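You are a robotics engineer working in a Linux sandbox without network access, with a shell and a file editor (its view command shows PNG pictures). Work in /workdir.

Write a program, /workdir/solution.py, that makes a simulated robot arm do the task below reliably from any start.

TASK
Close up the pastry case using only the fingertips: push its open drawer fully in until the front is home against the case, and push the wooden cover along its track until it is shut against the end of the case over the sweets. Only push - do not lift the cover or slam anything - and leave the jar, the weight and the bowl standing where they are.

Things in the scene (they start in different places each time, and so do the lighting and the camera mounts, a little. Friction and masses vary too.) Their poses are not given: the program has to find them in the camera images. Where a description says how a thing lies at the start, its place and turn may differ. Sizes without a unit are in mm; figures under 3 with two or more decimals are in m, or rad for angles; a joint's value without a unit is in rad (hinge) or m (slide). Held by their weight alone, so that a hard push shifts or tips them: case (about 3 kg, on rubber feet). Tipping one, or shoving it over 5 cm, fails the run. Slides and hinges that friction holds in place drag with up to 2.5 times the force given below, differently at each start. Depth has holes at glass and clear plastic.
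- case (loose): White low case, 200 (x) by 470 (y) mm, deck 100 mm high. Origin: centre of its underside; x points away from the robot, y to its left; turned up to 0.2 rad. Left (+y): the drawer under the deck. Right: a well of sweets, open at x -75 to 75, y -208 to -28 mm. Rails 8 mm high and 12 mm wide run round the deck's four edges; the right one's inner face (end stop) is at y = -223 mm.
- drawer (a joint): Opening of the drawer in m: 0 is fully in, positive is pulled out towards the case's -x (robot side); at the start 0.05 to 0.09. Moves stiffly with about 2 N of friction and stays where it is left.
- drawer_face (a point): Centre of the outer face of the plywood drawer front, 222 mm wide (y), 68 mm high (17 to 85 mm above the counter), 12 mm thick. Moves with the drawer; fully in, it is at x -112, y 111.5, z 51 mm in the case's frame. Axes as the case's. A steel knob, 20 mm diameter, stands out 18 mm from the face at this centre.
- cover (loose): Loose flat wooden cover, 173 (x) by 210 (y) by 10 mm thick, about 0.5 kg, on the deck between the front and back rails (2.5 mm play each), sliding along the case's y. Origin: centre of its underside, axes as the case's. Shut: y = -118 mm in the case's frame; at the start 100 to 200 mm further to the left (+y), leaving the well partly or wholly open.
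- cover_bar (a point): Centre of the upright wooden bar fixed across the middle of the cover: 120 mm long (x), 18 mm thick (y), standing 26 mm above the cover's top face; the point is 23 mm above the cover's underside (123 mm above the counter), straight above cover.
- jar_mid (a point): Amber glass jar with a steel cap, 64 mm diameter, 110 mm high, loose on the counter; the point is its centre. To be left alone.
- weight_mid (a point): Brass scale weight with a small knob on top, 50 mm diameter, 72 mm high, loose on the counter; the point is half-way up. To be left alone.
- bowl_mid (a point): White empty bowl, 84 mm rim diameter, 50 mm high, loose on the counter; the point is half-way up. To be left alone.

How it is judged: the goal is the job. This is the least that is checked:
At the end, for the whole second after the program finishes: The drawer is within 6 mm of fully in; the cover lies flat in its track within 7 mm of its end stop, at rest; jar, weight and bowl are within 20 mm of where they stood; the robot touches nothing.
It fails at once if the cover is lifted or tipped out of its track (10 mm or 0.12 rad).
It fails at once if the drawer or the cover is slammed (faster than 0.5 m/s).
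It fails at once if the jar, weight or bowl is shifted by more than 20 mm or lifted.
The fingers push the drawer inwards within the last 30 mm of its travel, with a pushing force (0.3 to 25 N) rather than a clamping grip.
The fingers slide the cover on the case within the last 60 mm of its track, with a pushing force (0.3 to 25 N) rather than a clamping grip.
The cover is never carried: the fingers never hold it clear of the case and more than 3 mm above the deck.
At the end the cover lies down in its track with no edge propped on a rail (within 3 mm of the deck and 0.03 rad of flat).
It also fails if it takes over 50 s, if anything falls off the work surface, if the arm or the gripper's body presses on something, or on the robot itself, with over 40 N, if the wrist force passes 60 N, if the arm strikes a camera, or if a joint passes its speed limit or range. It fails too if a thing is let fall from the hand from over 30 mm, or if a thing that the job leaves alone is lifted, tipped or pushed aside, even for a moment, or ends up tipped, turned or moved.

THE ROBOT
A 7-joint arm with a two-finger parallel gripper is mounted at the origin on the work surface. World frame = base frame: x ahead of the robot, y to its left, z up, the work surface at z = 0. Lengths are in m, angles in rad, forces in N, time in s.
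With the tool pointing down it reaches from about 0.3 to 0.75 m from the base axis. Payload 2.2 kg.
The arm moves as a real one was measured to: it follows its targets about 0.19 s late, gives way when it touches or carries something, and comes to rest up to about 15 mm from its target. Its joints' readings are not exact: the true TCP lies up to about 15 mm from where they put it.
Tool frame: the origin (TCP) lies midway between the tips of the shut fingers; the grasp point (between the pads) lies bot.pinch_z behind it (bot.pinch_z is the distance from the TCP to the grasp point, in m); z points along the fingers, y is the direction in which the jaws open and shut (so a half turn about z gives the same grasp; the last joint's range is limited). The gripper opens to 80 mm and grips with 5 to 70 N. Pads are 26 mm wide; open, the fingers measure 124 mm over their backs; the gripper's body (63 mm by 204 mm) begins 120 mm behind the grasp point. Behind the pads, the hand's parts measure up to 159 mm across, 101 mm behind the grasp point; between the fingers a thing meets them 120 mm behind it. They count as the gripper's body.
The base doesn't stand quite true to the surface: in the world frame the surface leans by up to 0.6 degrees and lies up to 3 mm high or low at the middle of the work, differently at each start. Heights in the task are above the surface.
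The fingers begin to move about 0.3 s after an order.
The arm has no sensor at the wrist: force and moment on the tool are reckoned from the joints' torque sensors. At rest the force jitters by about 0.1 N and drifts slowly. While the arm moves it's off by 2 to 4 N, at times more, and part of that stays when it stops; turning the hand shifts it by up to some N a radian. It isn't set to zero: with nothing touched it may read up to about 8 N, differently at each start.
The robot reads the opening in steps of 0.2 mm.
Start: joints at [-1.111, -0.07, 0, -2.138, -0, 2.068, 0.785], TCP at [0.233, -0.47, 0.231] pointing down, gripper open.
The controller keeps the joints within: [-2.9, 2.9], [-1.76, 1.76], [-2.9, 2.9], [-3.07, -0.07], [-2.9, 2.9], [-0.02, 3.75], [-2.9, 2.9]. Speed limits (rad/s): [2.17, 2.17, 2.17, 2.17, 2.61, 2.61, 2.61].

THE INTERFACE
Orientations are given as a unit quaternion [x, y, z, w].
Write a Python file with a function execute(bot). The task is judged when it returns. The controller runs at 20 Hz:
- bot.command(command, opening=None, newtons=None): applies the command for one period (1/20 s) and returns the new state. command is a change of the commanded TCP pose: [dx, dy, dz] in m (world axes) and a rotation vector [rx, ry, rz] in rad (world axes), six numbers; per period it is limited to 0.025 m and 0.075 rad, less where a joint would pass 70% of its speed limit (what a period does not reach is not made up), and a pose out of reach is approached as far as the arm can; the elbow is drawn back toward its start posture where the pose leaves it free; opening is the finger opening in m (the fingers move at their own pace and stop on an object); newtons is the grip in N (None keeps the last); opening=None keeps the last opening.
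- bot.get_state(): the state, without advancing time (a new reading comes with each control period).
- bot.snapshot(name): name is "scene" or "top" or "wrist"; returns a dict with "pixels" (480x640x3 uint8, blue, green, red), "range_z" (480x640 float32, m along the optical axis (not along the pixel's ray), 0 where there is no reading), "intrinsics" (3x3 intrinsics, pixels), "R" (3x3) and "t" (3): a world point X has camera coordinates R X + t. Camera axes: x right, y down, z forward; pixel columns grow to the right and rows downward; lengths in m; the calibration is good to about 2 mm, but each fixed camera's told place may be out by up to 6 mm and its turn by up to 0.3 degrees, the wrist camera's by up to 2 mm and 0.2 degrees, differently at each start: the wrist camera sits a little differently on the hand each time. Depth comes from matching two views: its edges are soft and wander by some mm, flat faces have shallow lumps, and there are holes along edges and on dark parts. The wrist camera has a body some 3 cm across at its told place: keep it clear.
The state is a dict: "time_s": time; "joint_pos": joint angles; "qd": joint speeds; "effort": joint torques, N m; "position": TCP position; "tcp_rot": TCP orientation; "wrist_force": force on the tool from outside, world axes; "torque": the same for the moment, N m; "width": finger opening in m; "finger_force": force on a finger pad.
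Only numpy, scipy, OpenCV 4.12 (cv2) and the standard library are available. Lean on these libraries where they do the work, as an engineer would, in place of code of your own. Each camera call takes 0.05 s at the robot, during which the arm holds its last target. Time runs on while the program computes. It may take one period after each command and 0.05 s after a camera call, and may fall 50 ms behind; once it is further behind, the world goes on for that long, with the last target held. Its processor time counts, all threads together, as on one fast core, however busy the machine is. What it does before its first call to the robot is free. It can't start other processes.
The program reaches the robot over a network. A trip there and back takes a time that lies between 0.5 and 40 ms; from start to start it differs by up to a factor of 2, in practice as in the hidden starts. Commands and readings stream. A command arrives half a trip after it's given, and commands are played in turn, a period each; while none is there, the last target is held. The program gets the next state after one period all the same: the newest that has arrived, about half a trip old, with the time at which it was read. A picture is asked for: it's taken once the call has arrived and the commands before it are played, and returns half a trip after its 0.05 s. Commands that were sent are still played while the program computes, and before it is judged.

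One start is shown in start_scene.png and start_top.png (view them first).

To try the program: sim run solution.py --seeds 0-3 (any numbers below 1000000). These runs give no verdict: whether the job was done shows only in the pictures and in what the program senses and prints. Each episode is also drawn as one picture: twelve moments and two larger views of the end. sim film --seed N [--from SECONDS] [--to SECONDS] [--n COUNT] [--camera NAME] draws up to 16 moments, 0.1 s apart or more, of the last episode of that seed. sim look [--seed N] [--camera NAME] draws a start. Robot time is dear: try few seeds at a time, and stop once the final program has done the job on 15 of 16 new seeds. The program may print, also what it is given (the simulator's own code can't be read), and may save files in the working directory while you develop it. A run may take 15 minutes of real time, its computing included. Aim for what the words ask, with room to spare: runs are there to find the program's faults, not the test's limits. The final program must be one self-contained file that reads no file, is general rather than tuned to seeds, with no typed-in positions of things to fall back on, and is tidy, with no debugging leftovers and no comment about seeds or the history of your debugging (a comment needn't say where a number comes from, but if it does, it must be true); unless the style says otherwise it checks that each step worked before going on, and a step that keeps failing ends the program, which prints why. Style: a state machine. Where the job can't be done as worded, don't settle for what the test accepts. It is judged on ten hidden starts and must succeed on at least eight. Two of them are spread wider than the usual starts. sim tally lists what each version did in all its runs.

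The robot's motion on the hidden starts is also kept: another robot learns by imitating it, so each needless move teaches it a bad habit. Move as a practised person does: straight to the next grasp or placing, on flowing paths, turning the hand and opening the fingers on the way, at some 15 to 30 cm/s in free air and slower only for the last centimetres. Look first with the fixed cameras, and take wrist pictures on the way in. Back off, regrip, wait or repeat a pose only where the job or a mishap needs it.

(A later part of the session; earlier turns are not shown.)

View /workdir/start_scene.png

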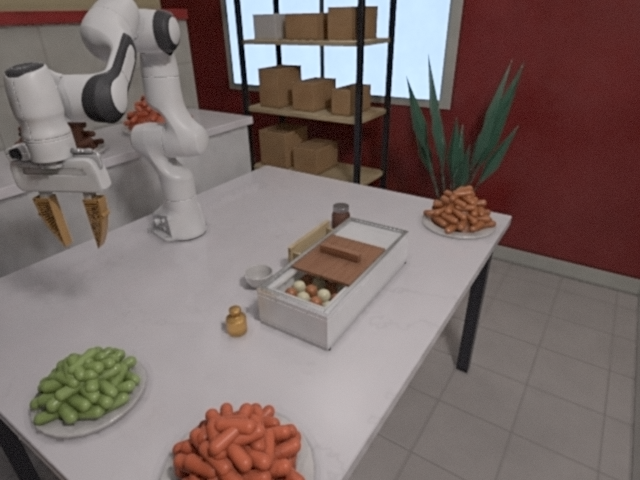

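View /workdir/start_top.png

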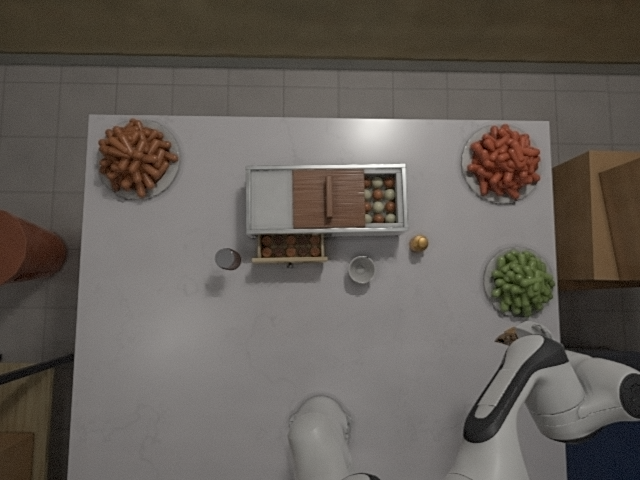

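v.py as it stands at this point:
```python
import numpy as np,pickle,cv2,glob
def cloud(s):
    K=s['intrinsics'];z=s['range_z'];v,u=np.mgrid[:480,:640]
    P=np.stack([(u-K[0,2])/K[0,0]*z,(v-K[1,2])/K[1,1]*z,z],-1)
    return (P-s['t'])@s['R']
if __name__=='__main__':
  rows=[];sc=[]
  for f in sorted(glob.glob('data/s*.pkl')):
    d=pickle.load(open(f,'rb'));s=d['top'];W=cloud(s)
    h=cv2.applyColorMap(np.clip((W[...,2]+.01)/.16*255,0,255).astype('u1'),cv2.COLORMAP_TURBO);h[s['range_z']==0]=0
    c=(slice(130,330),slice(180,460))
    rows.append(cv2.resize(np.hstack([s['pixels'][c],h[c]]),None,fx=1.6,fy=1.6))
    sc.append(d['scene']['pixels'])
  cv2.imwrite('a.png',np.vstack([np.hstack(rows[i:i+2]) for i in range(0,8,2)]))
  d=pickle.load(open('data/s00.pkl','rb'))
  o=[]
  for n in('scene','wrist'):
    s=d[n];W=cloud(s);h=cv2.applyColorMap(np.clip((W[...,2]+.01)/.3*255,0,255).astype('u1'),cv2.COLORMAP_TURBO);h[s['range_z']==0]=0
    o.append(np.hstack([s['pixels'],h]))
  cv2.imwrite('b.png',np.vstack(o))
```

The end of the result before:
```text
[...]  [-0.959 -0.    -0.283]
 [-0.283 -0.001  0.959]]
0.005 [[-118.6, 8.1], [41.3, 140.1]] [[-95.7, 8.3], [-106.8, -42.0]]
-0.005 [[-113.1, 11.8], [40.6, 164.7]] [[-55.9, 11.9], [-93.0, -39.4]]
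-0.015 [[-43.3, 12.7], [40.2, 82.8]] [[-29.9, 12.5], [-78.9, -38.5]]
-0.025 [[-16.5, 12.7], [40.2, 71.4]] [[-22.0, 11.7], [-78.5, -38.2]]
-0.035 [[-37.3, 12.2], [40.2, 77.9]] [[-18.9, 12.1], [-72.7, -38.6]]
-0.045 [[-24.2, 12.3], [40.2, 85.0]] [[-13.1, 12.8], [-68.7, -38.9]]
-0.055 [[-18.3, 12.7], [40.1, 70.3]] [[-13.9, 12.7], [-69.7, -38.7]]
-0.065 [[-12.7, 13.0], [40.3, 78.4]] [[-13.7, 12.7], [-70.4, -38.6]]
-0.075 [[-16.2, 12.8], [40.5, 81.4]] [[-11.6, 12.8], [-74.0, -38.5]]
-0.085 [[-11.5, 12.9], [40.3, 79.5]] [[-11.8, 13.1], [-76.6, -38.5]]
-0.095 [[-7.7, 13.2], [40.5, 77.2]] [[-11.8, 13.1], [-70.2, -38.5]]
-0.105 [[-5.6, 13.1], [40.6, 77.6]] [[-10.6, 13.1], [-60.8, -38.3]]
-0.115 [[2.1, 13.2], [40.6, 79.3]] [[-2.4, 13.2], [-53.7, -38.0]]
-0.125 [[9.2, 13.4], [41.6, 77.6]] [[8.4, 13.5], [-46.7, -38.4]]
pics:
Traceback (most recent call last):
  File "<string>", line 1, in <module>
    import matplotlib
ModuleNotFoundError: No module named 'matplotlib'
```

```bash
cd /workdir; cat > solution.py <<'E'
"""Close the pastry case with the fingertips: push the drawer home, then slide the cover shut."""
from dataclasses import dataclass

import cv2
import numpy as np
from scipy.spatial.transform import Rotation

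CASE_SIZE = np.array([0.200, 0.470])
FACE_HOME_X = -0.112
FACE_Y = 0.1115
COVER_TOP = 0.110
SHUT_Y = -0.118
DT = 0.05


def cloud(shot, step=1):
    K, z = shot["intrinsics"], shot["range_z"][::step, ::step]
    v, u = np.mgrid[0:480:step, 0:640:step]
    rays = np.stack([(u - K[0, 2]) / K[0, 0] * z, (v - K[1, 2]) / K[1, 1] * z, z], -1)
    return (rays - shot["t"]) @ shot["R"], z > 0


def fit_plane(points):
    A = np.c_[points[:, :2], np.ones(len(points))]
    plane = np.array([0, 0, np.median(points[:, 2])])
    for band in (0.015, 0.008, 0.005):
        near = np.abs(points[:, 2] - A @ plane) < band
        plane = np.linalg.lstsq(A[near], points[near, 2], rcond=None)[0]
    return plane


@dataclass
class Frame:
    origin: np.ndarray
    axes: np.ndarray

    def local(self, p):
        return (p - self.origin) @ self.axes

    def world(self, p):
        return self.origin + np.asarray(p) @ self.axes.T


def frame_on(plane, xy, yaw):
    up = np.array([-plane[0], -plane[1], 1.0])
    up /= np.linalg.norm(up)
    left = np.cross(up, [np.cos(yaw), np.sin(yaw), 0])
    left /= np.linalg.norm(left)
    return Frame(np.r_[xy, plane @ np.r_[xy, 1]], np.c_[np.cross(left, up), left, up])


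def survey(shot):
    W, ok = cloud(shot)
    ok &= (W[..., 0] > 0.2) & (W[..., 0] < 0.95) & (np.abs(W[..., 1]) < 0.55)
    plane = fit_plane(W[ok & (np.abs(W[..., 2]) < 0.03)][::10])
    h = W[..., 2] - W[..., :2] @ plane[:2] - plane[2]
    top = ok & (h > 0.09) & (h < 0.15)
    m = cv2.morphologyEx(top.astype(np.uint8), cv2.MORPH_CLOSE, np.ones((3, 3), np.uint8))
    n, lab, stats, _ = cv2.connectedComponentsWithStats(m)
    k = 1 + np.argmax(stats[1:, cv2.CC_STAT_AREA])
    P = W[(lab == k) & top]
    c, size, ang = cv2.minAreaRect(P[:, :2].astype(np.float32))
    yaw = (np.radians(ang) + np.pi / 4) % (np.pi / 2) - np.pi / 4
    case = frame_on(plane, np.array(c), yaw)
    L = case.local(W[ok])
    x, y, z = L.T
    bar = L[(abs(x) < 0.05) & (abs(y) < 0.2) & (z > 0.124) & (z < 0.15)]
    front = L[(abs(y - FACE_Y) < 0.09) & (x < -0.125) & (x > -0.25) & (z > 0.068) & (z < 0.1)]
    print("case", case.origin.round(4), round(yaw, 3), np.round(size, 4), plane.round(4), "bar", len(bar), np.median(bar, 0).round(4), "front", len(front), np.median(front, 0).round(4))
    return case, np.median(bar[:, 1]), np.median(front[:, 0]) - 0.006
E
cat > t.py <<'E'
from solution import *
import pickle,glob,time
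for f in sorted(glob.glob('data/s*.pkl')):
    d=pickle.load(open(f,'rb'));t=time.time();survey(d['top']);print(time.time()-t);survey(d['top2'])
E
python3 t.py
```

```text
case [ 0.7053 -0.0546  0.0052] -0.193 [0.469  0.2085] [-0.0006  0.0068  0.006 ] bar 204 [1.000e-04 4.230e-02 1.321e-01] front 208 [-0.1903  0.114   0.0764]
0.16352438926696777
case [ 0.705 -0.055  0.005] -0.2 [0.4701 0.2082] [-0.0009  0.0069  0.006 ] bar 215 [0.0012 0.0428 0.1326] front 217 [-0.1907  0.1136  0.0765]
case [ 0.6159 -0.1338  0.0009] 0.029 [0.2038 0.4734] [ 0.0089 -0.001  -0.0047] bar 251 [-0.0015  0.0314  0.1335] front 114 [-0.1592  0.1135  0.0737]
0.06452059745788574
case [ 0.6169 -0.1353  0.0009] 0.028 [0.203  0.4769] [ 0.0094 -0.0011 -0.005 ] bar 231 [-0.0026  0.0336  0.1329] front 118 [-0.1628  0.1195  0.0738]
case [0.6189 0.079  0.001 ] -0.16 [0.4755 0.2035] [ 0.0044  0.0079 -0.0023] bar 209 [-0.0003  0.0021  0.1334] front 127 [-0.1806  0.1083  0.0735]
0.055068016052246094
case [0.6188 0.0787 0.0011] -0.165 [0.4728 0.2042] [ 0.0047  0.0078 -0.0024] bar 225 [-0.0037  0.0042  0.1339] front 138 [-0.1811  0.1078  0.0741]
case [ 0.6117 -0.0169 -0.0073] 0.171 [0.2048 0.4749] [-0.0101  0.0044 -0.0011] bar 228 [-0.005   0.066   0.1332] front 154 [-0.1722  0.1097  0.0749]
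0.05419349670410156
case [ 0.612  -0.0184 -0.0074] 0.169 [0.2051 0.4753] [-0.01    0.0043 -0.0012] bar 233 [-0.0019  0.067   0.1323] front 147 [-0.171   0.1146  0.0741]
case [ 6.859e-01  3.000e-04 -1.900e-03] -0.175 [0.4747 0.2061] [-0.0066 -0.0019  0.0026] bar 197 [-0.0022  0.0621  0.1326] front 198 [-0.1845  0.1064  0.0761]
0.05184149742126465
case [ 6.854e-01  3.000e-04 -1.700e-03] -0.182 [0.4733 0.2059] [-0.006  -0.0025  0.0024] bar 203 [-0.0017  0.0604  0.1329] front 191 [-0.1849  0.1162  0.0766]
case [ 0.6654 -0.0336 -0.0036] -0.102 [0.4722 0.2067] [-0.0002  0.009  -0.0032] bar 208 [0.0012 0.0219 0.1319] front 182 [-0.1605  0.1058  0.0765]
0.06666016578674316
case [ 0.6655 -0.0354 -0.0037] -0.1 [0.4715 0.205 ] [-0.0009  0.0092 -0.0028] bar 217 [0.0019 0.0231 0.1321] front 191 [-0.1623  0.1076  0.0773]
case [ 0.6885 -0.0646  0.0053] -0.044 [0.4724 0.2064] [-0.0058 -0.0029  0.0091] bar 229 [0.004  0.0527 0.1328] front 166 [-0.1964  0.1072  0.0753]
0.056064605712890625
case [ 0.6878 -0.0633  0.0054] -0.049 [0.4748 0.2025] [-0.0055 -0.0025  0.009 ] bar 232 [0.0012 0.0502 0.1323] front 163 [-0.1954  0.1137  0.0749]
case [0.5603 0.049  0.0025] -0.102 [0.4752 0.2038] [ 0.0083  0.0072 -0.0025] bar 231 [-0.0015 -0.0154  0.1328] front 133 [-0.1688  0.1196  0.0746]
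0.04364132881164551
case [0.5595 0.049  0.0024] -0.107 [0.4727 0.2026] [ 0.0076  0.0069 -0.0022] bar 226 [-0.0005 -0.0163  0.1331] front 138 [-0.1674  0.122   0.0748]
```

```bash
cd /workdir; mkdir -p logs; cp solution.py per.py; cat per.py > ex.py; cat >> ex.py <<'E'

from scipy.interpolate import BSpline
from scipy.spatial.transform import Slerp
import pickle, os
def curve(points):
    n=len(points)
    return BSpline(np.r_[0,0,np.linspace(0,1,n-1),1,1],np.array(points),2)(np.linspace(0,1,200))
def pace(path,v0,v1,vmax=0.28,acc=0.6):
    ds=np.linalg.norm(np.diff(path,axis=0),axis=1)+1e-9
    s=np.r_[0,np.cumsum(ds)]
    v=np.minimum(vmax,np.minimum(np.sqrt(v0**2+2*acc*s),np.sqrt(v1**2+2*acc*(s[-1]-s))))
    t=np.r_[0,np.cumsum(2*ds/(v[1:]+v[:-1]))]
    ts=np.linspace(0,t[-1],max(1,round(t[-1]/DT))+1)[1:]
    return np.stack([np.interp(ts,t,path[:,i]) for i in range(3)],1)
class Arm:
    def __init__(s,bot):
        s.bot=bot;s.state=bot.get_state();s.target=s.state['position'].copy();s.rot=Rotation.from_quat(s.state['tcp_rot'])
        s.ref=s.target.copy();s.hist=[s.ref]*5;s.trim=np.zeros(3);s.log=[];s.tag=''
    def step(s,ref,rot=None,free=np.eye(3),gain=0.0):
        s.ref=ref
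        s.trim+=gain*free@(s.hist[-4]-s.state['position'])
        s.hist.append(ref)
        d=ref+s.trim-s.target
        d*=min(1,0.024/(np.linalg.norm(d)+1e-9))
        r=np.zeros(3) if rot is None else (rot*s.rot.inv()).as_rotvec()
        s.state=s.bot.command(np.r_[d,r],opening=0.0,newtons=15)
        s.target=s.target+d;s.rot=Rotation.from_rotvec(r)*s.rot
        s.log.append(dict(s.state,ref=ref,target=s.target,tag=s.tag,rot=s.rot.as_quat()))
    def glide(s,pts,rot,v0,v1,vmax=0.28,gain=0):
        P=pace(curve([s.ref]+pts),v0,v1,vmax);sl=Slerp([0,1],Rotation.concatenate([s.rot,rot]))
        for p,u in zip(P,np.linspace(0,1,len(P)+1)[1:]): s.step(p,sl(u*u*(3-2*u)),gain=gain)
def execute(bot):
    shots={}
    def snap(k,n='wrist'):
        shots[k]=dict(bot.snapshot(n),state=bot.get_state());return shots[k]
    case,bar,face=survey(snap('top','top'))
    a=Arm(bot);w=case.world
    down=Rotation.from_matrix(case.axes@np.diag([1,-1,-1.]))
    lean=down*Rotation.from_rotvec([0,0.17,0])
    y=FACE_Y-0.045
    def push(d,dist,v,left):
        d=case.axes@d;free=np.eye(3)-np.outer(d,d);p0=a.ref;s=0;F=[];q0=a.state['position']
        while s<dist+0.05:
            s+=DT*np.clip((dist-0.005-s)*3,0.03,v)
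            a.step(p0+s*d,free=free,gain=0.1);F.append(-a.state['wrist_force']@d)
            if len(F)>10 and s>dist-0.02 and F[-1]>np.median(F)+8: break
            if F[-1]-F[0]>18:break
    try:
        a.tag='travel';a.glide([w([face-0.07,y-0.2,0.21]),w([face-0.06,y,0.2]),w([face-0.06,y,0.16])],lean,0,0.12)
        snap('w1')
        a.tag='desc';a.glide([w([face-0.06,y,0.12]),w([face-0.06,y,0.055]),w([face-0.035,y,0.055])],lean,0.12,0.08,0.2)
        a.tag='push1';push(np.array([1.,0,0]),FACE_HOME_X-0.013-(face-0.035),0.08,0)
        a.tag='rise';c=case.local(a.state['position'])
        a.glide([w([c[0]-0.03,y,0.055]),w([c[0]-0.03,y,0.18]),w([-0.06,bar+0.06,0.18])],down,0.05,0.15)
        snap('w2')
        a.tag='hover';a.glide([w([-0.03,bar+0.06,0.18]),w([0,bar+0.06,0.17])],down,0.15,0)
        for i in range(12):a.step(a.ref)
        s=snap('w3')
        W,ok=cloud(s,2);L=case.local(W[ok]);m=(abs(L[:,0])<0.06)&(abs(L[:,1]-bar-0.05)<0.025)&(abs(L[:,2]-0.11)<0.025)
        dz=np.median(L[m,2])-0.11;print('dz',dz)
        a.tag='desc2';a.glide([w([0,bar+0.06,0.122+dz]),w([0,bar+0.04,0.122+dz])],down,0,0.06,0.15,gain=0.1)
        a.tag='push2';push(np.array([0,-1.,0]),bar+0.04-(SHUT_Y+0.017),0.1,0)
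        a.tag='out';c=case.local(a.state['position'])
        a.glide([w(c+[0,0.025,0]),w(c+[0,0.03,0.08])],down,0.05,0)
        snap('w4')
        for i in range(12):a.step(a.ref)
        snap('w5');snap('top2','top');snap('scene2','scene')
    finally:
        pickle.dump(dict(shots=shots,log=a.log,case=(case.origin,case.axes),bar=bar,face=face),open('/workdir/logs/e%d_%d.pkl'%(case.origin[0]*100,len(os.listdir('/workdir/logs'))),'wb'))
E
sim run ex.py --seeds 0-1; ls logs pics/*
```

```text
seed 0: ran (16.03 s)
  peaks (forces smoothed over 0.04 s; joint_speed as a share of its limit): {'wrist_N': 13.76, 'joint_speed': 0.49}
  printed:
    case [ 0.7053 -0.0546  0.0052] -0.193 [0.469  0.2085] [-0.0006  0.0068  0.006 ] bar 204 [1.000e-04 4.230e-02 1.321e-01] front 208 [-0.1903  0.114   0.0764]
    dz 0.0056984209305105255
seed 1: ran (15.91 s)
  peaks (forces smoothed over 0.04 s; joint_speed as a share of its limit): {'wrist_N': 13.33, 'joint_speed': 0.44}
  printed:
    case [ 0.6117 -0.0169 -0.0073] 0.171 [0.2048 0.4749] [-0.0101  0.0044 -0.0011] bar 228 [-0.005   0.066   0.1332] front 154 [-0.1722  0.1097  0.0749]
    dz 0.013889868560302054
seed 0 drawn, picture: /workdir/pics/film_10_0.png
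seed 1 drawn, picture: /workdir/pics/film_10_1.png
2 run
pics/film_10_0.png
pics/film_10_1.png

logs:
e61_0.pkl
e70_1.pkl
```

View /workdir/pics/film_10_0.png

```bash
cd /workdir; cat > pl.py <<'E'
import pickle,sys,numpy as np,cv2
from v import cloud
from scipy.spatial.transform import Rotation as Ro
np.set_printoptions(suppress=True,linewidth=200,precision=1)
d=pickle.load(open(sys.argv[1],'rb'));o,A=d['case']
for i,l in enumerate(d['log']):
    if l['tag'][:4]=='push' or i%3==0:
        print('%.2f'%l['time_s'],l['tag'],(l['ref']-o)@A*1e3,(l['target']-o)@A*1e3,(l['position']-o)@A*1e3,l['wrist_force']@A,np.degrees((Ro.from_quat(l['tcp_rot'])*Ro.from_quat(l['rot']).inv()).as_rotvec()))
ims=[]
for k,s in d['shots'].items():
    if k[0]!='w':continue
    L=(cloud(s)-o)@A;h=cv2.applyColorMap(np.clip((L[...,2]+.01)/.17*255,0,255).astype('u1'),cv2.COLORMAP_TURBO);h[s['range_z']==0]=0
    ims.append(cv2.resize(np.vstack([s['pixels'],h]),None,fx=.62,fy=.62))
cv2.imwrite('a.png',np.hstack(ims))
E
python3 pl.py logs/e70_1.pkl
```

View /workdir/a.png

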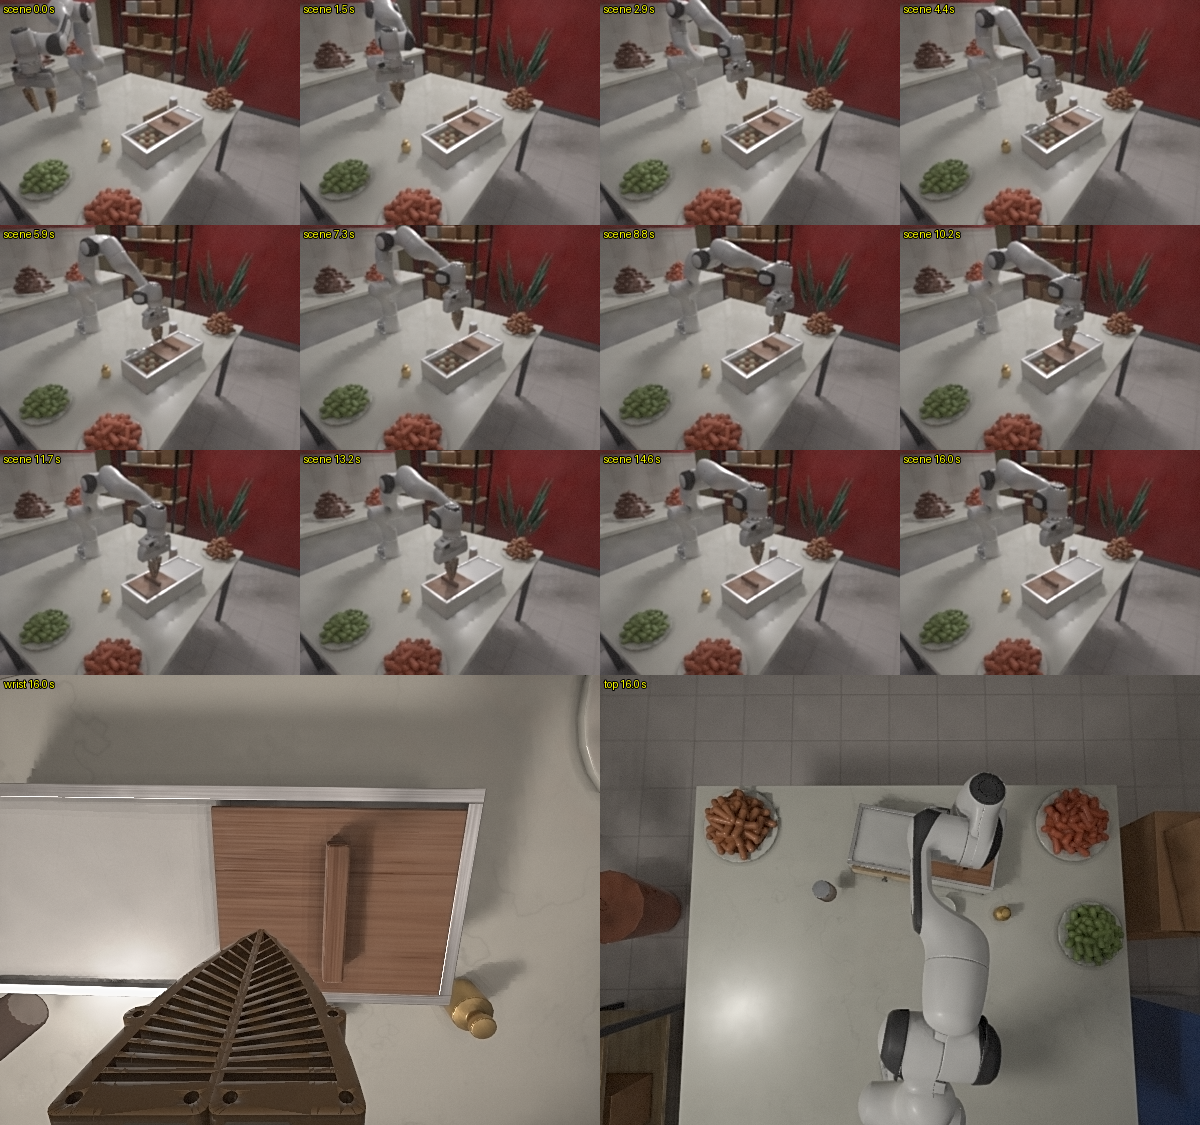

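```text
0.12 travel [-383.3 -495.2  229.1] [-383.3 -495.2  229.1] [-384.1 -497.5  229.3] [ 1.8  3.2 -4.8] [ 0.   0.  -0.1]
0.27 travel [-380.3 -485.8  228.6] [-380.3 -485.8  228.6] [-383.8 -497.3  229.3] [ 1.5  2.5 -4.8] [ 0.1  0.2 -1. ]
0.42 travel [-372.8 -462.4  227.4] [-372.8 -462.4  227.4] [-380.6 -494.6  229. ] [ 0.9  1.7 -4.9] [ 0.3  0.5 -2.4]
0.57 travel [-361.3 -426.2  225.5] [-361.3 -426.2  225.5] [-373.5 -481.1  226.5] [ 0.8  2.1 -6. ] [ 0.9  1.2 -3.6]
0.72 travel [-348.7 -386.1  223.4] [-348.7 -386.1  223.4] [-362.2 -451.8  224. ] [ 0.8  3.  -6.5] [ 1.5  2.  -4.2]
0.87 travel [-336.4 -345.9  221.3] [-336.4 -345.9  221.3] [-346.8 -411.8  222.7] [ 0.6  2.3 -5.3] [ 1.7  2.3 -4.6]
1.02 travel [-324.4 -305.7  219.1] [-324.4 -305.7  219.1] [-333.  -368.8  221.7] [ 0.4  2.9 -5.2] [ 1.7  2.5 -5.1]
1.17 travel [-312.6 -265.3  217. ] [-312.6 -265.3  217. ] [-321.4 -326.8  220.1] [-0.5  3.2 -5. ] [ 1.6  2.6 -5.8]
1.32 travel [-301.3 -224.9  214.9] [-301.3 -224.9  214.9] [-310.5 -285.6  218. ] [-0.8  3.6 -6.1] [ 1.4  2.7 -6.4]
1.47 travel [-290.5 -184.2  212.8] [-290.5 -184.2  212.8] [-299.7 -244.4  215.8] [-0.7  2.8 -5.1] [ 1.3  2.8 -6.7]
1.62 travel [-280.4 -143.4  210.6] [-280.4 -143.4  210.6] [-289.3 -203.2  213.7] [-0.   2.1 -5.2] [ 1.1  2.7 -6.6]
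1.77 travel [-271.3 -102.4  208.5] [-271.3 -102.4  208.5] [-279.6 -162.2  211.8] [-0.9  2.5 -6.5] [ 0.9  2.5 -6. ]
1.92 travel [-264.   -61.   206.4] [-264.   -61.   206.4] [-270.8 -121.4  209.8] [-0.8  2.5 -5.8] [ 0.6  2.3 -5.1]
2.07 travel [-260.5  -19.2  204.1] [-260.5  -19.2  204.1] [-264.   -80.6  208.7] [-2.   1.2 -6.9] [ 0.3  2.  -4.2]
2.22 travel [-258.5   22.3  197.7] [-258.5   22.3  197.7] [-260.5  -39.5  208.3] [-2.9  1.2 -6.4] [-0.1  1.6 -3.2]
2.37 travel [-256.8   56.4  181.8] [-256.8   56.4  181.8] [-259.6    1.6  204.9] [-2.1  0.9 -6.3] [-0.4  1.  -2. ]
2.52 travel [-256.3   66.5  160. ] [-256.3   66.5  160. ] [-259.4   41.   195. ] [-1.8  2.4 -5. ] [-0.3  0.4 -0.7]
2.76 desc [-256.3   66.5  136.1] [-256.3   66.5  136.1] [-258.8   68.5  167.2] [-1.8  2.4 -6. ] [0.4 0.5 0.5]
2.91 desc [-256.3   66.5  106.8] [-256.3   66.5  106.8] [-255.8   67.4  151.6] [-0.9  1.6 -4.7] [0.3 0.4 0.4]
3.06 desc [-255.6   66.5   77.5] [-255.6   66.5   77.5] [-254.4   65.   127.3] [-0.1  2.4 -5.8] [-0.   0.1  0.3]
3.21 desc [-241.7   66.5   56.8] [-241.7   66.5   56.8] [-254.8   63.4   98.1] [-2.2  1.5 -6. ] [-0.3  0.1  0.3]
3.36 push1 [-227.3   66.5   55. ] [-227.3   66.9   53.1] [-251.3   62.1   72.1] [-3.6  0.8 -6.5] [-0.5  0.2  0.4]
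3.41 push1 [-223.3   66.5   55. ] [-223.3   67.3   51.6] [-248.8   61.6   65.8] [-3.9  1.9 -7. ] [-0.5  0.3  0.3]
3.46 push1 [-219.3   66.5   55. ] [-219.3   67.8   50.5] [-245.4   61.2   61.2] [-3.7  2.6 -5.4] [-0.4  0.5  0.3]
3.51 push1 [-215.3   66.5   55. ] [-215.3   68.3   49.9] [-241.    61.    58.2] [-2.8  2.5 -6.4] [-0.3  0.6  0.3]
3.56 push1 [-211.3   66.5   55. ] [-211.3   68.9   49.6] [-236.2   61.    56.2] [-2.6  1.3 -6.5] [-0.3  0.6  0.3]
3.61 push1 [-207.3   66.5   55. ] [-207.3   69.4   49.4] [-231.1   61.5   55. ] [-2.4  0.9 -7.5] [-0.2  0.6  0.3]
3.66 push1 [-203.3   66.5   55. ] [-203.3   70.    49.4] [-226.1   62.3   54.3] [-1.9  1.3 -6.4] [-0.1  0.5  0.2]
3.71 push1 [-199.3   66.5   55. ] [-199.3   70.4   49.5] [-221.2   63.3   53.8] [-2.   1.7 -6.2] [-0.1  0.4  0.3]
3.76 push1 [-195.3   66.5   55. ] [-195.3   70.7   49.6] [-216.5   64.5   53.5] [-2.4  2.  -6.1] [0.  0.3 0.3]
3.81 push1 [-191.3   66.5   55. ] [-191.3   70.9   49.8] [-211.9   65.8   53.4] [-2.1  1.  -6.2] [0.1 0.1 0.3]
3.86 push1 [-187.3   66.5   55. ] [-187.3   71.    50. ] [-207.5   67.    53.3] [-2.7  1.  -5.4] [ 0.2 -0.   0.3]
3.91 push1 [-183.3   66.5   55. ] [-183.3   70.9   50.1] [-203.1   68.1   53.4] [-2.2  2.2 -6.1] [ 0.3 -0.2  0.3]
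3.96 push1 [-179.3   66.5   55. ] [-179.3   70.8   50.3] [-199.8   68.5   53. ] [-5.6  1.2 -4.9] [ 0.3 -0.1  0.3]
4.01 push1 [-175.3   66.5   55. ] [-175.3   70.5   50.5] [-196.9   68.7   52.6] [-5.8  1.8 -4.2] [ 0.3 -0.1  0.3]
4.06 push1 [-171.3   66.5   55. ] [-171.3   70.3   50.7] [-194.    68.8   52.4] [-6.3  2.1 -3.9] [ 0.4 -0.1  0.2]
4.11 push1 [-167.3   66.5   55. ] [-167.3   70.1   51. ] [-190.9   68.7   52.4] [-5.6  1.2 -4.1] [ 0.4 -0.1  0.1]
4.16 push1 [-163.3   66.5   55. ] [-163.3   69.9   51.3] [-187.7   68.7   52.6] [-5.6  1.8 -4.6] [ 0.4 -0.1 -0. ]
4.21 push1 [-159.3   66.5   55. ] [-159.3   69.7   51.5] [-184.5   68.6   52.6] [-5.4  1.8 -5.5] [ 0.4 -0.1 -0.1]
4.26 push1 [-155.3   66.5   55. ] [-155.3   69.4   51.7] [-181.2   68.6   52.6] [-4.3  0.7 -5.2] [ 0.4 -0.  -0.3]
4.31 push1 [-151.5   66.5   55. ] [-151.5   69.2   52. ] [-177.6   68.5   52.7] [-5.3  1.1 -6.7] [ 0.4 -0.  -0.4]
4.36 push1 [-148.2   66.5   55. ] [-148.2   69.    52.2] [-174.    68.5   52.7] [-6.2  0.8 -6.8] [ 0.5  0.  -0.5]
4.41 push1 [-145.5   66.5   55. ] [-145.5   68.8   52.4] [-170.3   68.4   52.8] [-6.4  1.5 -6.4] [ 0.5  0.  -0.7]
4.46 push1 [-143.2   66.5   55. ] [-143.2   68.6   52.7] [-166.5   68.4   52.8] [-4.9  1.2 -5. ] [ 0.5  0.  -0.8]
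4.51 push1 [-141.2   66.5   55. ] [-141.2   68.5   52.9] [-162.8   68.3   52.8] [-5.3  0.8 -4.9] [ 0.5  0.  -0.8]
4.56 push1 [-139.5   66.5   55. ] [-139.5   68.3   53.1] [-159.3   68.2   52.8] [-5.3  1.8 -5.5] [ 0.5  0.  -0.8]
4.61 push1 [-138.    66.5   55. ] [-138.    68.1   53.3] [-156.    68.1   52.9] [-6.4  1.8 -5.3] [ 0.5  0.  -0.8]
4.66 push1 [-136.5   66.5   55. ] [-136.5   67.9   53.5] [-153.    68.    52.9] [-5.9  1.5 -5.6] [ 0.4 -0.  -0.8]
4.71 push1 [-135.    66.5   55. ] [-135.    67.8   53.7] [-150.3   68.    52.9] [-5.2  2.1 -4.6] [ 0.4 -0.  -0.8]
4.76 push1 [-133.5   66.5   55. ] [-133.5   67.6   53.9] [-148.    67.9   52.9] [-4.8  1.7 -6.3] [ 0.4 -0.1 -0.7]
4.81 push1 [-132.    66.5   55. ] [-132.    67.5   54.2] [-146.    67.8   52.9] [-5.7  1.8 -5.7] [ 0.3 -0.1 -0.7]
4.86 push1 [-130.5   66.5   55. ] [-130.5   67.4   54.4] [-144.2   67.8   53. ] [-5.4  1.5 -6.1] [ 0.3 -0.1 -0.7]
4.91 push1 [-129.    66.5   55. ] [-129.    67.2   54.6] [-142.6   67.7   53. ] [-5.4  2.1 -6.2] [ 0.2 -0.1 -0.6]
4.96 push1 [-127.5   66.5   55. ] [-127.5   67.1   54.8] [-141.1   67.7   53. ] [-6.   2.4 -6.8] [ 0.2 -0.1 -0.6]
5.01 push1 [-126.    66.5   55. ] [-126.   67.   55.] [-139.6   67.6   53.1] [-6.   2.2 -6.7] [ 0.1 -0.1 -0.5]
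5.06 push1 [-124.5   66.5   55. ] [-124.5   66.9   55.2] [-138.2   67.6   53.1] [-5.   2.3 -6.2] [ 0.1 -0.1 -0.5]
5.11 push1 [-123.    66.5   55. ] [-123.    66.8   55.3] [-136.8   67.5   53.1] [-6.   2.1 -6.1] [ 0.  -0.1 -0.4]
5.16 push1 [-121.5   66.5   55. ] [-121.5   66.7   55.5] [-135.4   67.5   53.1] [-6.3  1.8 -6.2] [-0.  -0.1 -0.4]
5.21 push1 [-120.    66.5   55. ] [-120.    66.6   55.7] [-134.    67.4   53.2] [-6.3  1.9 -5.7] [-0.1 -0.1 -0.3]
5.26 push1 [-118.5   66.5   55. ] [-118.5   66.5   55.9] [-132.5   67.4   53.2] [-5.6  1.9 -5.8] [-0.1 -0.1 -0.3]
5.31 push1 [-117.    66.5   55. ] [-117.    66.4   56.1] [-131.1   67.3   53.2] [-4.9  2.8 -7. ] [-0.1 -0.1 -0.3]
5.36 push1 [-115.5   66.5   55. ] [-115.5   66.3   56.3] [-129.7   67.3   53.3] [-5.6  3.1 -6.4] [-0.1 -0.1 -0.3]
5.41 push1 [-114.    66.5   55. ] [-114.    66.3   56.4] [-128.2   67.2   53.3] [-5.4  3.  -6.4] [-0.1 -0.1 -0.3]
5.46 push1 [-112.5   66.5   55. ] [-112.5   66.2   56.6] [-126.8   67.2   53.3] [-5.5  2.2 -6.7] [-0.1 -0.  -0.3]
5.51 push1 [-111.    66.5   55. ] [-111.    66.1   56.8] [-125.4   67.2   53.3] [-5.2  2.5 -7.3] [-0.1 -0.  -0.2]
5.56 push1 [-109.5   66.5   55. ] [-109.5   66.    56.9] [-124.    67.1   53.4] [-5.3  2.7 -7. ] [-0.1 -0.  -0.2]
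5.61 push1 [-108.    66.5   55. ] [-108.    66.    57.1] [-122.6   67.1   53.4] [-5.8  3.1 -6.9] [-0.1  0.  -0.2]
5.66 push1 [-106.5   66.5   55. ] [-106.5   65.9   57.3] [-121.2   67.1   53.4] [-5.3  2.7 -7.3] [-0.1  0.  -0.2]
5.71 push1 [-105.    66.5   55. ] [-105.    65.9   57.4] [-119.8   67.    53.5] [-4.7  2.3 -7.5] [-0.1  0.  -0.2]
5.76 push1 [-103.5   66.5   55. ] [-103.5   65.8   57.6] [-118.4   67.    53.5] [-5.5  3.4 -6.9] [-0.1  0.1 -0.2]
5.81 push1 [-102.    66.5   55. ] [-102.    65.8   57.7] [-118.2   67.    53.2] [-8.6  3.6 -4.4] [-0.1  0.3 -0.2]
5.86 push1 [-100.5   66.5   55. ] [-100.5   65.7   57.9] [-118.1   66.9   53.4] [-8.1  3.7 -5.7] [-0.1  0.4 -0.2]
5.91 push1 [-99.   66.5  55. ] [-99.   65.7  58.1] [-118.1   66.9   53.6] [-7.9  3.2 -6.8] [-0.2  0.6 -0.2]
5.96 push1 [-97.5  66.5  55. ] [-97.5  65.6  58.2] [-118.    66.9   53.4] [-9.1  2.8 -5.3] [-0.2  0.8 -0.2]
6.01 push1 [-96.   66.5  55. ] [-96.   65.6  58.4] [-117.9   66.9   53.4] [-10.    3.3  -4.8] [-0.2  0.9 -0.2]
6.06 push1 [-94.5  66.5  55. ] [-94.5  65.6  58.5] [-117.9   66.8   53.5] [-10.1   3.4  -5.6] [-0.2  1.1 -0.2]
6.11 push1 [-93.   66.5  55. ] [-93.   65.5  58.7] [-117.9   66.8   53.5] [-11.1   3.6  -5.1] [-0.2  1.2 -0.2]
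6.16 push1 [-91.5  66.5  55. ] [-91.5  65.5  58.8] [-117.8   66.8   53.5] [-11.7   3.7  -4.8] [-0.2  1.4 -0.3]
6.21 push1 [-90.   66.5  55. ] [-90.   65.5  59. ] [-117.8   66.8   53.6] [-11.6   3.2  -5. ] [-0.2  1.5 -0.3]
6.26 push1 [-88.5  66.5  55. ] [-88.5  65.4  59.1] [-117.7   66.7   53.6] [-12.4   3.2  -4.7] [-0.2  1.7 -0.3]
6.31 push1 [-87.   66.5  55. ] [-87.   65.4  59.3] [-117.7   66.7   53.6] [-13.3   3.4  -4.4] [-0.2  1.9 -0.3]
6.36 push1 [-85.5  66.5  55. ] [-85.5  65.4  59.4] [-117.6   66.7   53.7] [-13.5   3.4  -4. ] [-0.2  2.  -0.3]
6.41 push1 [-84.   66.5  55. ] [-84.   65.4  59.5] [-117.6   66.6   53.7] [-14.1   3.3  -3.5] [-0.2  2.2 -0.3]
6.51 rise [-91.8  66.5  55.3] [-91.8  65.4  59.8] [-117.5   66.6   53.8] [-15.8   3.   -2.7] [-0.3  2.3 -0.3]
6.66 rise [-113.9   66.5   59.6] [-113.9   65.4   64.2] [-117.7   66.6   53.7] [-13.8   2.7  -2.3] [-0.5  1.4 -0.3]
6.81 rise [-140.3   66.5   82.3] [-140.3   65.4   86.8] [-118.6   66.7   53.9] [-5.   2.3 -7.8] [-0.7 -0.3 -0.3]
6.96 rise [-147.4   66.6  122.5] [-147.4   65.4  127. ] [-121.3   66.8   63.4] [-2.3  1.2 -7.9] [-0.8 -2.3 -0.4]
7.11 rise [-132.    72.9  159.1] [-132.    71.7  163.6] [-132.3   64.6   94.6] [-3.   2.  -7.1] [-1.1 -2.6 -0.5]
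7.26 rise [-97.8  86.9 176.2] [-97.8  85.7 180.7] [-134.2   64.9  141.9] [-3.6  1.6 -5.2] [-1.4 -2.6 -0.6]
7.41 rise [-67.5  99.2 179.9] [-67.5  98.1 184.4] [-117.3   73.3  182.9] [-3.   1.3 -4.3] [-1.4 -2.7 -0.6]
7.64 hover [-42.9 102.3 179.2] [-42.9 101.2 183.7] [-75.2  92.5 198.7] [-0.7  2.8 -4.3] [-0.8 -1.9 -0.3]
7.79 hover [-16.6 102.3 174.8] [-16.6 101.2 179.3] [-56.5  97.5 187.9] [-2.8  2.8 -6. ] [-0.5 -1.2 -0.4]
7.94 hover [ -2.6 102.3 170.9] [ -2.6 101.2 175.4] [-34.1  97.2 183. ] [-2.7  1.3 -5.7] [-0.4 -0.9 -0.6]
8.09 hover [ -0.  102.3 170. ] [  0.  101.2 174.5] [-13.5  96.  178.9] [-1.7  2.7 -4.7] [-0.4 -0.9 -0.7]
8.24 hover [ -0.  102.3 170. ] [  0.  101.2 174.5] [ -2.1  96.5 174. ] [-2.5  0.9 -4.8] [-0.4 -0.8 -0.7]
8.39 hover [ -0.  102.3 170. ] [  0.  101.2 174.5] [  1.5  98.  172.1] [-2.9  1.2 -4.7] [-0.4 -0.8 -0.6]
8.54 hover [ -0.  102.3 170. ] [  0.  101.2 174.5] [  2.3  99.  173.3] [-2.3  2.  -4.9] [-0.5 -0.9 -0.6]
8.78 desc2 [ -0.  102.3 169.2] [ -0.3 101.5 173.3] [  2.7  98.9 174.4] [-2.1  1.7 -5.4] [-0.6 -0.9 -0.6]
8.93 desc2 [ -0.  101.8 157.2] [ -1.1 102.  160. ] [  2.7  98.8 174.2] [-2.3  1.7 -4.7] [-0.6 -0.9 -0.6]
9.07 desc2 [  0.   95.9 135.6] [ -1.8  97.1 136.3] [  1.5  99.2 169.6] [-2.3  0.8 -4. ] [-0.6 -0.5 -0.6]
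9.22 desc2 [  0.   82.3 127.7] [ -2.   84.  123.9] [ -0.8  97.5 153.1] [-3.1  2.  -3.6] [-0.7  0.2 -0.5]
9.28 push2 [ -0.   77.3 127.7] [ -1.9  79.  122.1] [ -0.8  95.5 145.3] [-2.2  2.9 -3.8] [-0.7  0.3 -0.5]
9.32 push2 [  0.   72.3 127.7] [ -1.8  74.  120.6] [ -0.9  92.4 137.7] [-1.9  3.  -5.5] [-0.8  0.4 -0.4]
9.38 push2 [ -0.   67.3 127.7] [ -1.7  69.  119.7] [ -0.9  88.5 131. ] [-1.9  2.5 -6.2] [-1.   0.5 -0.4]
9.43 push2 [  0.   62.3 127.7] [ -1.6  64.  119.3] [ -0.9  84.2 125.7] [-3.2  1.6 -6.3] [-1.1  0.7 -0.4]
9.47 push2 [ -0.   57.3 127.7] [ -1.5  59.  119.5] [ -0.8  79.5 122. ] [-0.9  1.7 -6.4] [-1.1  0.7 -0.4]
9.53 push2 [  0.   52.3 127.7] [ -1.4  54.  120.1] [ -0.5  74.5 119.6] [-1.8  2.1 -5.8] [-1.1  0.8 -0.4]
9.57 push2 [  0.   47.3 127.7] [ -1.4  49.  120.9] [  0.1  69.3 118.3] [-3.2  2.3 -5.1] [-1.2  0.8 -0.4]
9.62 push2 [  0.   42.3 127.7] [ -1.4  44.  121.9] [  1.   64.  117.5] [-1.9  2.5 -5.3] [-1.1  0.8 -0.4]
9.68 push2 [  0.   37.3 127.7] [ -1.5  39.  122.9] [  2.   58.8 117.2] [-2.2  0.7 -4.9] [-1.1  0.8 -0.4]
9.72 push2 [  0.   32.3 127.7] [ -1.7  34.  123.9] [  2.8  54.5 117.3] [-1.3  2.2 -5.6] [-1.   0.8 -0.5]
9.78 push2 [  0.   27.3 127.7] [ -2.  29. 125.] [  3.4  50.5 117.7] [-2.2  2.6 -5.4] [-0.9  0.8 -0.5]
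9.82 push2 [  0.   22.3 127.7] [ -2.3  24.  126. ] [  3.8  46.4 118.5] [-1.5  3.5 -4.9] [-0.8  0.8 -0.5]
9.88 push2 [  0.   17.3 127.7] [ -2.7  19.  126.9] [  4.1  42.2 119.5] [-2.   3.4 -5. ] [-0.8  0.7 -0.4]
9.93 push2 [  0.   12.3 127.7] [ -3.1  14.  127.7] [  4.2  37.8 120.7] [-1.7  3.3 -3.9] [-0.7  0.7 -0.4]
9.97 push2 [  0.    7.3 127.7] [ -3.5   9.  128.4] [  4.3  33.2 121.9] [-2.4  2.5 -4.9] [-0.7  0.7 -0.4]
10.03 push2 [  0.    2.3 127.7] [ -4.   4. 129.] [  4.1  28.4 123.2] [-3.1  4.  -6.3] [-0.7  0.7 -0.4]
10.07 push2 [  0.   -2.7 127.7] [ -4.4  -1.  129.4] [  3.9  23.5 124.4] [-2.   4.5 -5.4] [-0.7  0.7 -0.4]
10.12 push2 [  0.   -7.7 127.7] [ -4.8  -6.  129.8] [  3.7  18.5 125.5] [-1.2  5.3 -4.9] [-0.7  0.7 -0.4]
10.18 push2 [  0.  -12.7 127.7] [ -5.1 -11.  130. ] [  3.3  13.4 126.4] [-1.2  3.1 -5.8] [-0.7  0.7 -0.4]
10.22 push2 [ -0.  -17.7 127.7] [ -5.5 -16.  130.1] [  3.    8.3 127.2] [-1.7  2.9 -5.7] [-0.7  0.7 -0.4]
10.28 push2 [  0.  -22.7 127.7] [ -5.8 -21.  130.2] [  2.6   3.1 127.8] [-1.3  2.4 -5.3] [-0.7  0.7 -0.4]
10.32 push2 [ -0.  -27.7 127.7] [ -6.  -26.  130.2] [  2.2  -2.  128.2] [-2.1  4.  -4.3] [-0.7  0.7 -0.4]
10.38 push2 [  0.  -32.7 127.7] [ -6.2 -31.  130.1] [  1.7  -7.1 128.5] [-2.2  4.2 -4.9] [-0.7  0.7 -0.4]
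10.43 push2 [  0.  -37.7 127.7] [ -6.4 -36.  130. ] [  1.3 -12.2 128.7] [-1.7  4.2 -5. ] [-0.7  0.7 -0.4]
10.47 push2 [  0.  -42.7 127.7] [ -6.5 -41.  129.9] [  0.9 -17.3 128.7] [-1.7  4.8 -5.4] [-0.7  0.7 -0.4]
10.53 push2 [  0.  -47.7 127.7] [ -6.6 -46.  129.8] [  0.5 -22.3 128.7] [-2.8  3.2 -5.1] [-0.7  0.7 -0.4]
10.57 push2 [  0.  -52.7 127.7] [ -6.7 -51.  129.7] [  0.2 -27.3 128.7] [-2.1  3.7 -4.5] [-0.7  0.7 -0.4]
10.62 push2 [  0.  -57.7 127.7] [ -6.7 -56.  129.6] [ -0.1 -32.3 128.7] [-1.9  3.6 -4.3] [-0.7  0.8 -0.4]
10.68 push2 [  0.  -62.7 127.7] [ -6.7 -61.  129.5] [ -0.3 -37.2 128.7] [-2.   3.6 -4.9] [-0.7  0.8 -0.4]
10.72 push2 [  0.  -67.7 127.7] [ -6.6 -66.  129.4] [ -0.6 -42.2 128.7] [-2.3  3.8 -3.9] [-0.7  0.8 -0.4]
10.78 push2 [  0.  -71.9 127.7] [ -6.6 -70.3 129.3] [ -0.7 -47.2 128.7] [-2.7  3.9 -4.2] [-0.7  0.8 -0.4]
10.82 push2 [  0.  -75.5 127.7] [ -6.5 -73.9 129.2] [ -0.9 -52.2 128.7] [-2.3  3.4 -4. ] [-0.7  0.8 -0.4]
10.88 push2 [  0.  -78.6 127.7] [ -6.4 -76.9 129.1] [ -1.  -57.1 128.7] [-2.8  4.  -4.7] [-0.6  0.8 -0.4]
10.93 push2 [  0.  -81.2 127.7] [ -6.3 -79.5 129. ] [ -1.2 -61.9 128.7] [-2.6  3.5 -5.7] [-0.6  0.8 -0.4]
10.97 push2 [  0.  -83.4 127.7] [ -6.2 -81.8 128.9] [ -1.2 -66.5 128.7] [-1.5  3.4 -5.2] [-0.6  0.8 -0.4]
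11.03 push2 [  0.  -85.3 127.7] [ -6.1 -83.6 128.8] [ -1.3 -70.6 128.7] [-2.   3.2 -5. ] [-0.6  0.8 -0.4]
11.07 push2 [  0.  -86.9 127.7] [ -6.  -85.2 128.7] [ -1.3 -74.1 128.7] [-2.9  3.1 -5.3] [-0.6  0.8 -0.4]
11.12 push2 [  0.  -88.4 127.7] [ -5.8 -86.7 128.6] [ -1.3 -77.  128.7] [-2.5  2.7 -4.9] [-0.6  0.8 -0.4]
11.18 push2 [  0.  -89.9 127.7] [ -5.7 -88.2 128.5] [ -1.3 -79.4 128.7] [-2.6  2.8 -5.1] [-0.6  0.8 -0.4]
11.22 push2 [  0.  -91.4 127.7] [ -5.6 -89.7 128.4] [ -1.3 -81.3 128.7] [-2.5  3.1 -5.2] [-0.6  0.8 -0.4]
11.28 push2 [  0.  -92.9 127.7] [ -5.4 -91.2 128.3] [ -1.3 -82.7 128.7] [-3.5  2.9 -5.4] [-0.6  0.8 -0.4]
11.32 push2 [  0.  -94.4 127.7] [ -5.3 -92.7 128.2] [ -1.3 -84.  128.7] [-3.1  3.  -5.6] [-0.6  0.8 -0.4]
11.38 push2 [ -0.  -95.9 127.7] [ -5.2 -94.2 128.1] [ -1.3 -85.  128.7] [-3.   3.4 -5.1] [-0.6  0.8 -0.4]
11.43 push2 [  0.  -97.4 127.7] [ -5.  -95.7 128. ] [ -1.4 -86.1 128.7] [-2.4  3.8 -5.3] [-0.6  0.8 -0.4]
11.47 push2 [  0.  -98.9 127.7] [ -4.9 -97.2 127.9] [ -1.4 -87.2 128.7] [-2.4  4.  -5.8] [-0.6  0.8 -0.3]
11.53 push2 [   0.  -100.4  127.7] [ -4.7 -98.7 127.8] [ -1.4 -88.4 128.7] [-2.4  4.2 -4.9] [-0.6  0.8 -0.3]
11.57 push2 [   0.  -101.9  127.7] [  -4.6 -100.2  127.7] [ -1.4 -89.7 128.7] [-1.8  4.3 -5. ] [-0.6  0.8 -0.3]
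11.62 push2 [   0.  -103.4  127.7] [  -4.5 -101.7  127.6] [ -1.4 -91.2 128.8] [-2.5  4.2 -4.5] [-0.5  0.8 -0.3]
11.68 push2 [   0.  -104.9  127.7] [  -4.3 -103.2  127.5] [ -1.4 -92.7 128.8] [-2.1  3.5 -4.9] [-0.5  0.8 -0.3]
11.72 push2 [   0.  -106.4  127.7] [  -4.2 -104.7  127.4] [ -1.5 -94.3 128.8] [-1.2  4.  -4.8] [-0.5  0.8 -0.3]
11.78 push2 [   0.  -107.9  127.7] [  -4.  -106.2  127.3] [ -1.5 -95.9 128.8] [-1.5  3.9 -5. ] [-0.5  0.8 -0.3]
11.82 push2 [   0.  -109.4  127.7] [  -3.9 -107.7  127.2] [ -1.5 -97.5 128.8] [-1.2  4.1 -5.2] [-0.5  0.8 -0.3]
11.88 push2 [   0.  -110.9  127.7] [  -3.7 -109.2  127.1] [ -1.6 -99.1 128.8] [-1.2  3.8 -5.5] [-0.5  0.8 -0.3]
11.93 push2 [  -0.  -112.4  127.7] [  -3.6 -110.7  127. ] [  -1.6 -100.7  128.8] [-1.   4.2 -5.1] [-0.5  0.8 -0.3]
11.97 push2 [   0.  -113.9  127.7] [  -3.4 -112.2  126.9] [  -1.7 -102.2  128.8] [-1.2  3.6 -5.6] [-0.5  0.8 -0.3]
12.03 push2 [   0.  -115.4  127.7] [  -3.2 -113.7  126.8] [  -1.7 -103.8  128.8] [-1.5  2.8 -6. ] [-0.5  0.8 -0.3]
12.07 push2 [   0.  -116.9  127.7] [  -3.1 -115.2  126.6] [  -1.8 -105.3  128.8] [-1.5  3.8 -5.6] [-0.5  0.8 -0.3]
12.12 push2 [   0.  -118.4  127.7] [  -2.9 -116.7  126.5] [  -1.8 -106.8  128.9] [-1.3  3.7 -5.3] [-0.5  0.8 -0.3]
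12.18 push2 [   0.  -119.9  127.7] [  -2.7 -118.2  126.4] [  -1.9 -108.2  128.9] [-1.9  3.6 -6.1] [-0.5  0.8 -0.3]
12.22 push2 [   0.  -121.4  127.7] [  -2.5 -119.7  126.3] [  -1.9 -109.7  128.9] [-2.   4.2 -5.5] [-0.5  0.8 -0.3]
12.28 push2 [   0.  -122.9  127.7] [  -2.3 -121.2  126.2] [  -2.  -111.2  128.9] [-3.1  4.3 -5.3] [-0.5  0.8 -0.3]
12.32 push2 [   0.  -124.4  127.7] [  -2.1 -122.7  126.1] [  -2.1 -112.7  128.9] [-3.4  6.3 -5. ] [-0.5  0.8 -0.4]
12.38 push2 [   0.  -125.9  127.7] [  -1.9 -124.2  125.9] [  -2.1 -112.6  128.9] [-3.1  6.3 -4.2] [-0.3  0.8 -0.4]
12.43 push2 [   0.  -127.4  127.7] [  -1.7 -125.7  125.8] [  -2.1 -112.7  128.9] [-3.   6.6 -4.8] [-0.2  0.8 -0.3]
12.47 push2 [   0.  -128.9  127.7] [  -1.5 -127.2  125.7] [  -2.1 -112.7  128.9] [-3.   6.9 -4.2] [-0.2  0.7 -0.3]
12.53 push2 [   0.  -130.4  127.7] [  -1.3 -128.7  125.6] [  -2.1 -112.8  128.9] [-2.7  7.4 -4.6] [-0.1  0.7 -0.3]
12.57 push2 [  -0.  -131.9  127.7] [  -1.1 -130.2  125.5] [  -2.1 -112.9  128.9] [-2.6  8.1 -4.3] [-0.   0.7 -0.3]
12.62 push2 [   0.  -133.4  127.7] [  -0.9 -131.7  125.4] [  -2.1 -113.   128.9] [-2.7  8.6 -4.6] [ 0.1  0.7 -0.3]
12.68 push2 [   0.  -134.9  127.7] [  -0.7 -133.2  125.2] [  -2.1 -113.   128.9] [-2.7  9.  -4.6] [ 0.1  0.7 -0.3]
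12.72 push2 [   0.  -136.4  127.7] [  -0.5 -134.7  125.1] [  -2.1 -113.1  128.9] [-2.7  9.8 -4.5] [ 0.2  0.6 -0.3]
12.78 push2 [   0.  -137.9  127.7] [  -0.3 -136.2  125. ] [  -2.1 -113.2  128.9] [-2.7 10.5 -4.6] [ 0.3  0.6 -0.3]
12.82 push2 [   0.  -139.4  127.7] [  -0.1 -137.7  124.9] [  -2.1 -113.2  128.9] [-2.4 11.  -4.3] [ 0.4  0.6 -0.3]
12.88 push2 [   0.  -140.9  127.7] [   0.2 -139.2  124.8] [  -2.1 -113.3  128.9] [-2.6 11.2 -4. ] [ 0.5  0.6 -0.2]
12.93 push2 [   0.  -142.4  127.7] [   0.4 -140.7  124.6] [  -2.1 -113.4  128.9] [-2.6 11.4 -4. ] [ 0.6  0.5 -0.2]
12.97 push2 [   0.  -143.9  127.7] [   0.6 -142.2  124.5] [  -2.1 -113.4  128.8] [-2.5 11.7 -3.8] [ 0.7  0.5 -0.2]
13.12 out [  -0.5 -130.   129.4] [   0.1 -128.3  126.2] [  -2.1 -113.4  128.8] [-2.8 12.1 -3.2] [ 1.   0.4 -0.2]
13.28 out [  -1.4 -106.4  142.4] [  -0.8 -104.7  139.3] [  -2.  -112.5  128.8] [-2.9  5.2 -3.6] [ 1.1  0.4 -0.2]
13.43 out [ -1.9 -89.2 173.3] [ -1.4 -87.6 170.1] [  -0.6 -109.3  130.7] [-3.5  1.3 -6.4] [1.1 0.2 0.1]
13.57 out [ -2.1 -84.5 197.1] [ -1.5 -82.8 193.9] [  4.3 -94.8 146.9] [-1.2  0.7 -6.5] [ 0.9 -0.5  0.4]
13.72 out [ -2.1 -83.5 208.1] [ -1.5 -81.8 204.9] [  5.2 -80.6 176.8] [-1.3  3.3 -5.7] [ 0.8 -0.8  0.7]
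13.96 out [ -2.1 -83.4 208.8] [ -1.5 -81.7 205.7] [  4.7 -77.2 206. ] [-4.1  1.9 -4. ] [ 0.7 -1.2  0.7]
14.11 out [ -2.1 -83.4 208.8] [ -1.5 -81.7 205.7] [  4.4 -77.4 206.6] [-3.1  2.3 -5.2] [ 0.6 -1.2  0.7]
14.26 out [ -2.1 -83.4 208.8] [ -1.5 -81.7 205.7] [  4.3 -77.4 206.5] [-3.2  2.3 -5.1] [ 0.6 -1.2  0.7]
14.41 out [ -2.1 -83.4 208.8] [ -1.5 -81.7 205.7] [  4.2 -77.5 206.5] [-3.2  2.2 -5. ] [ 0.6 -1.1  0.7]
```

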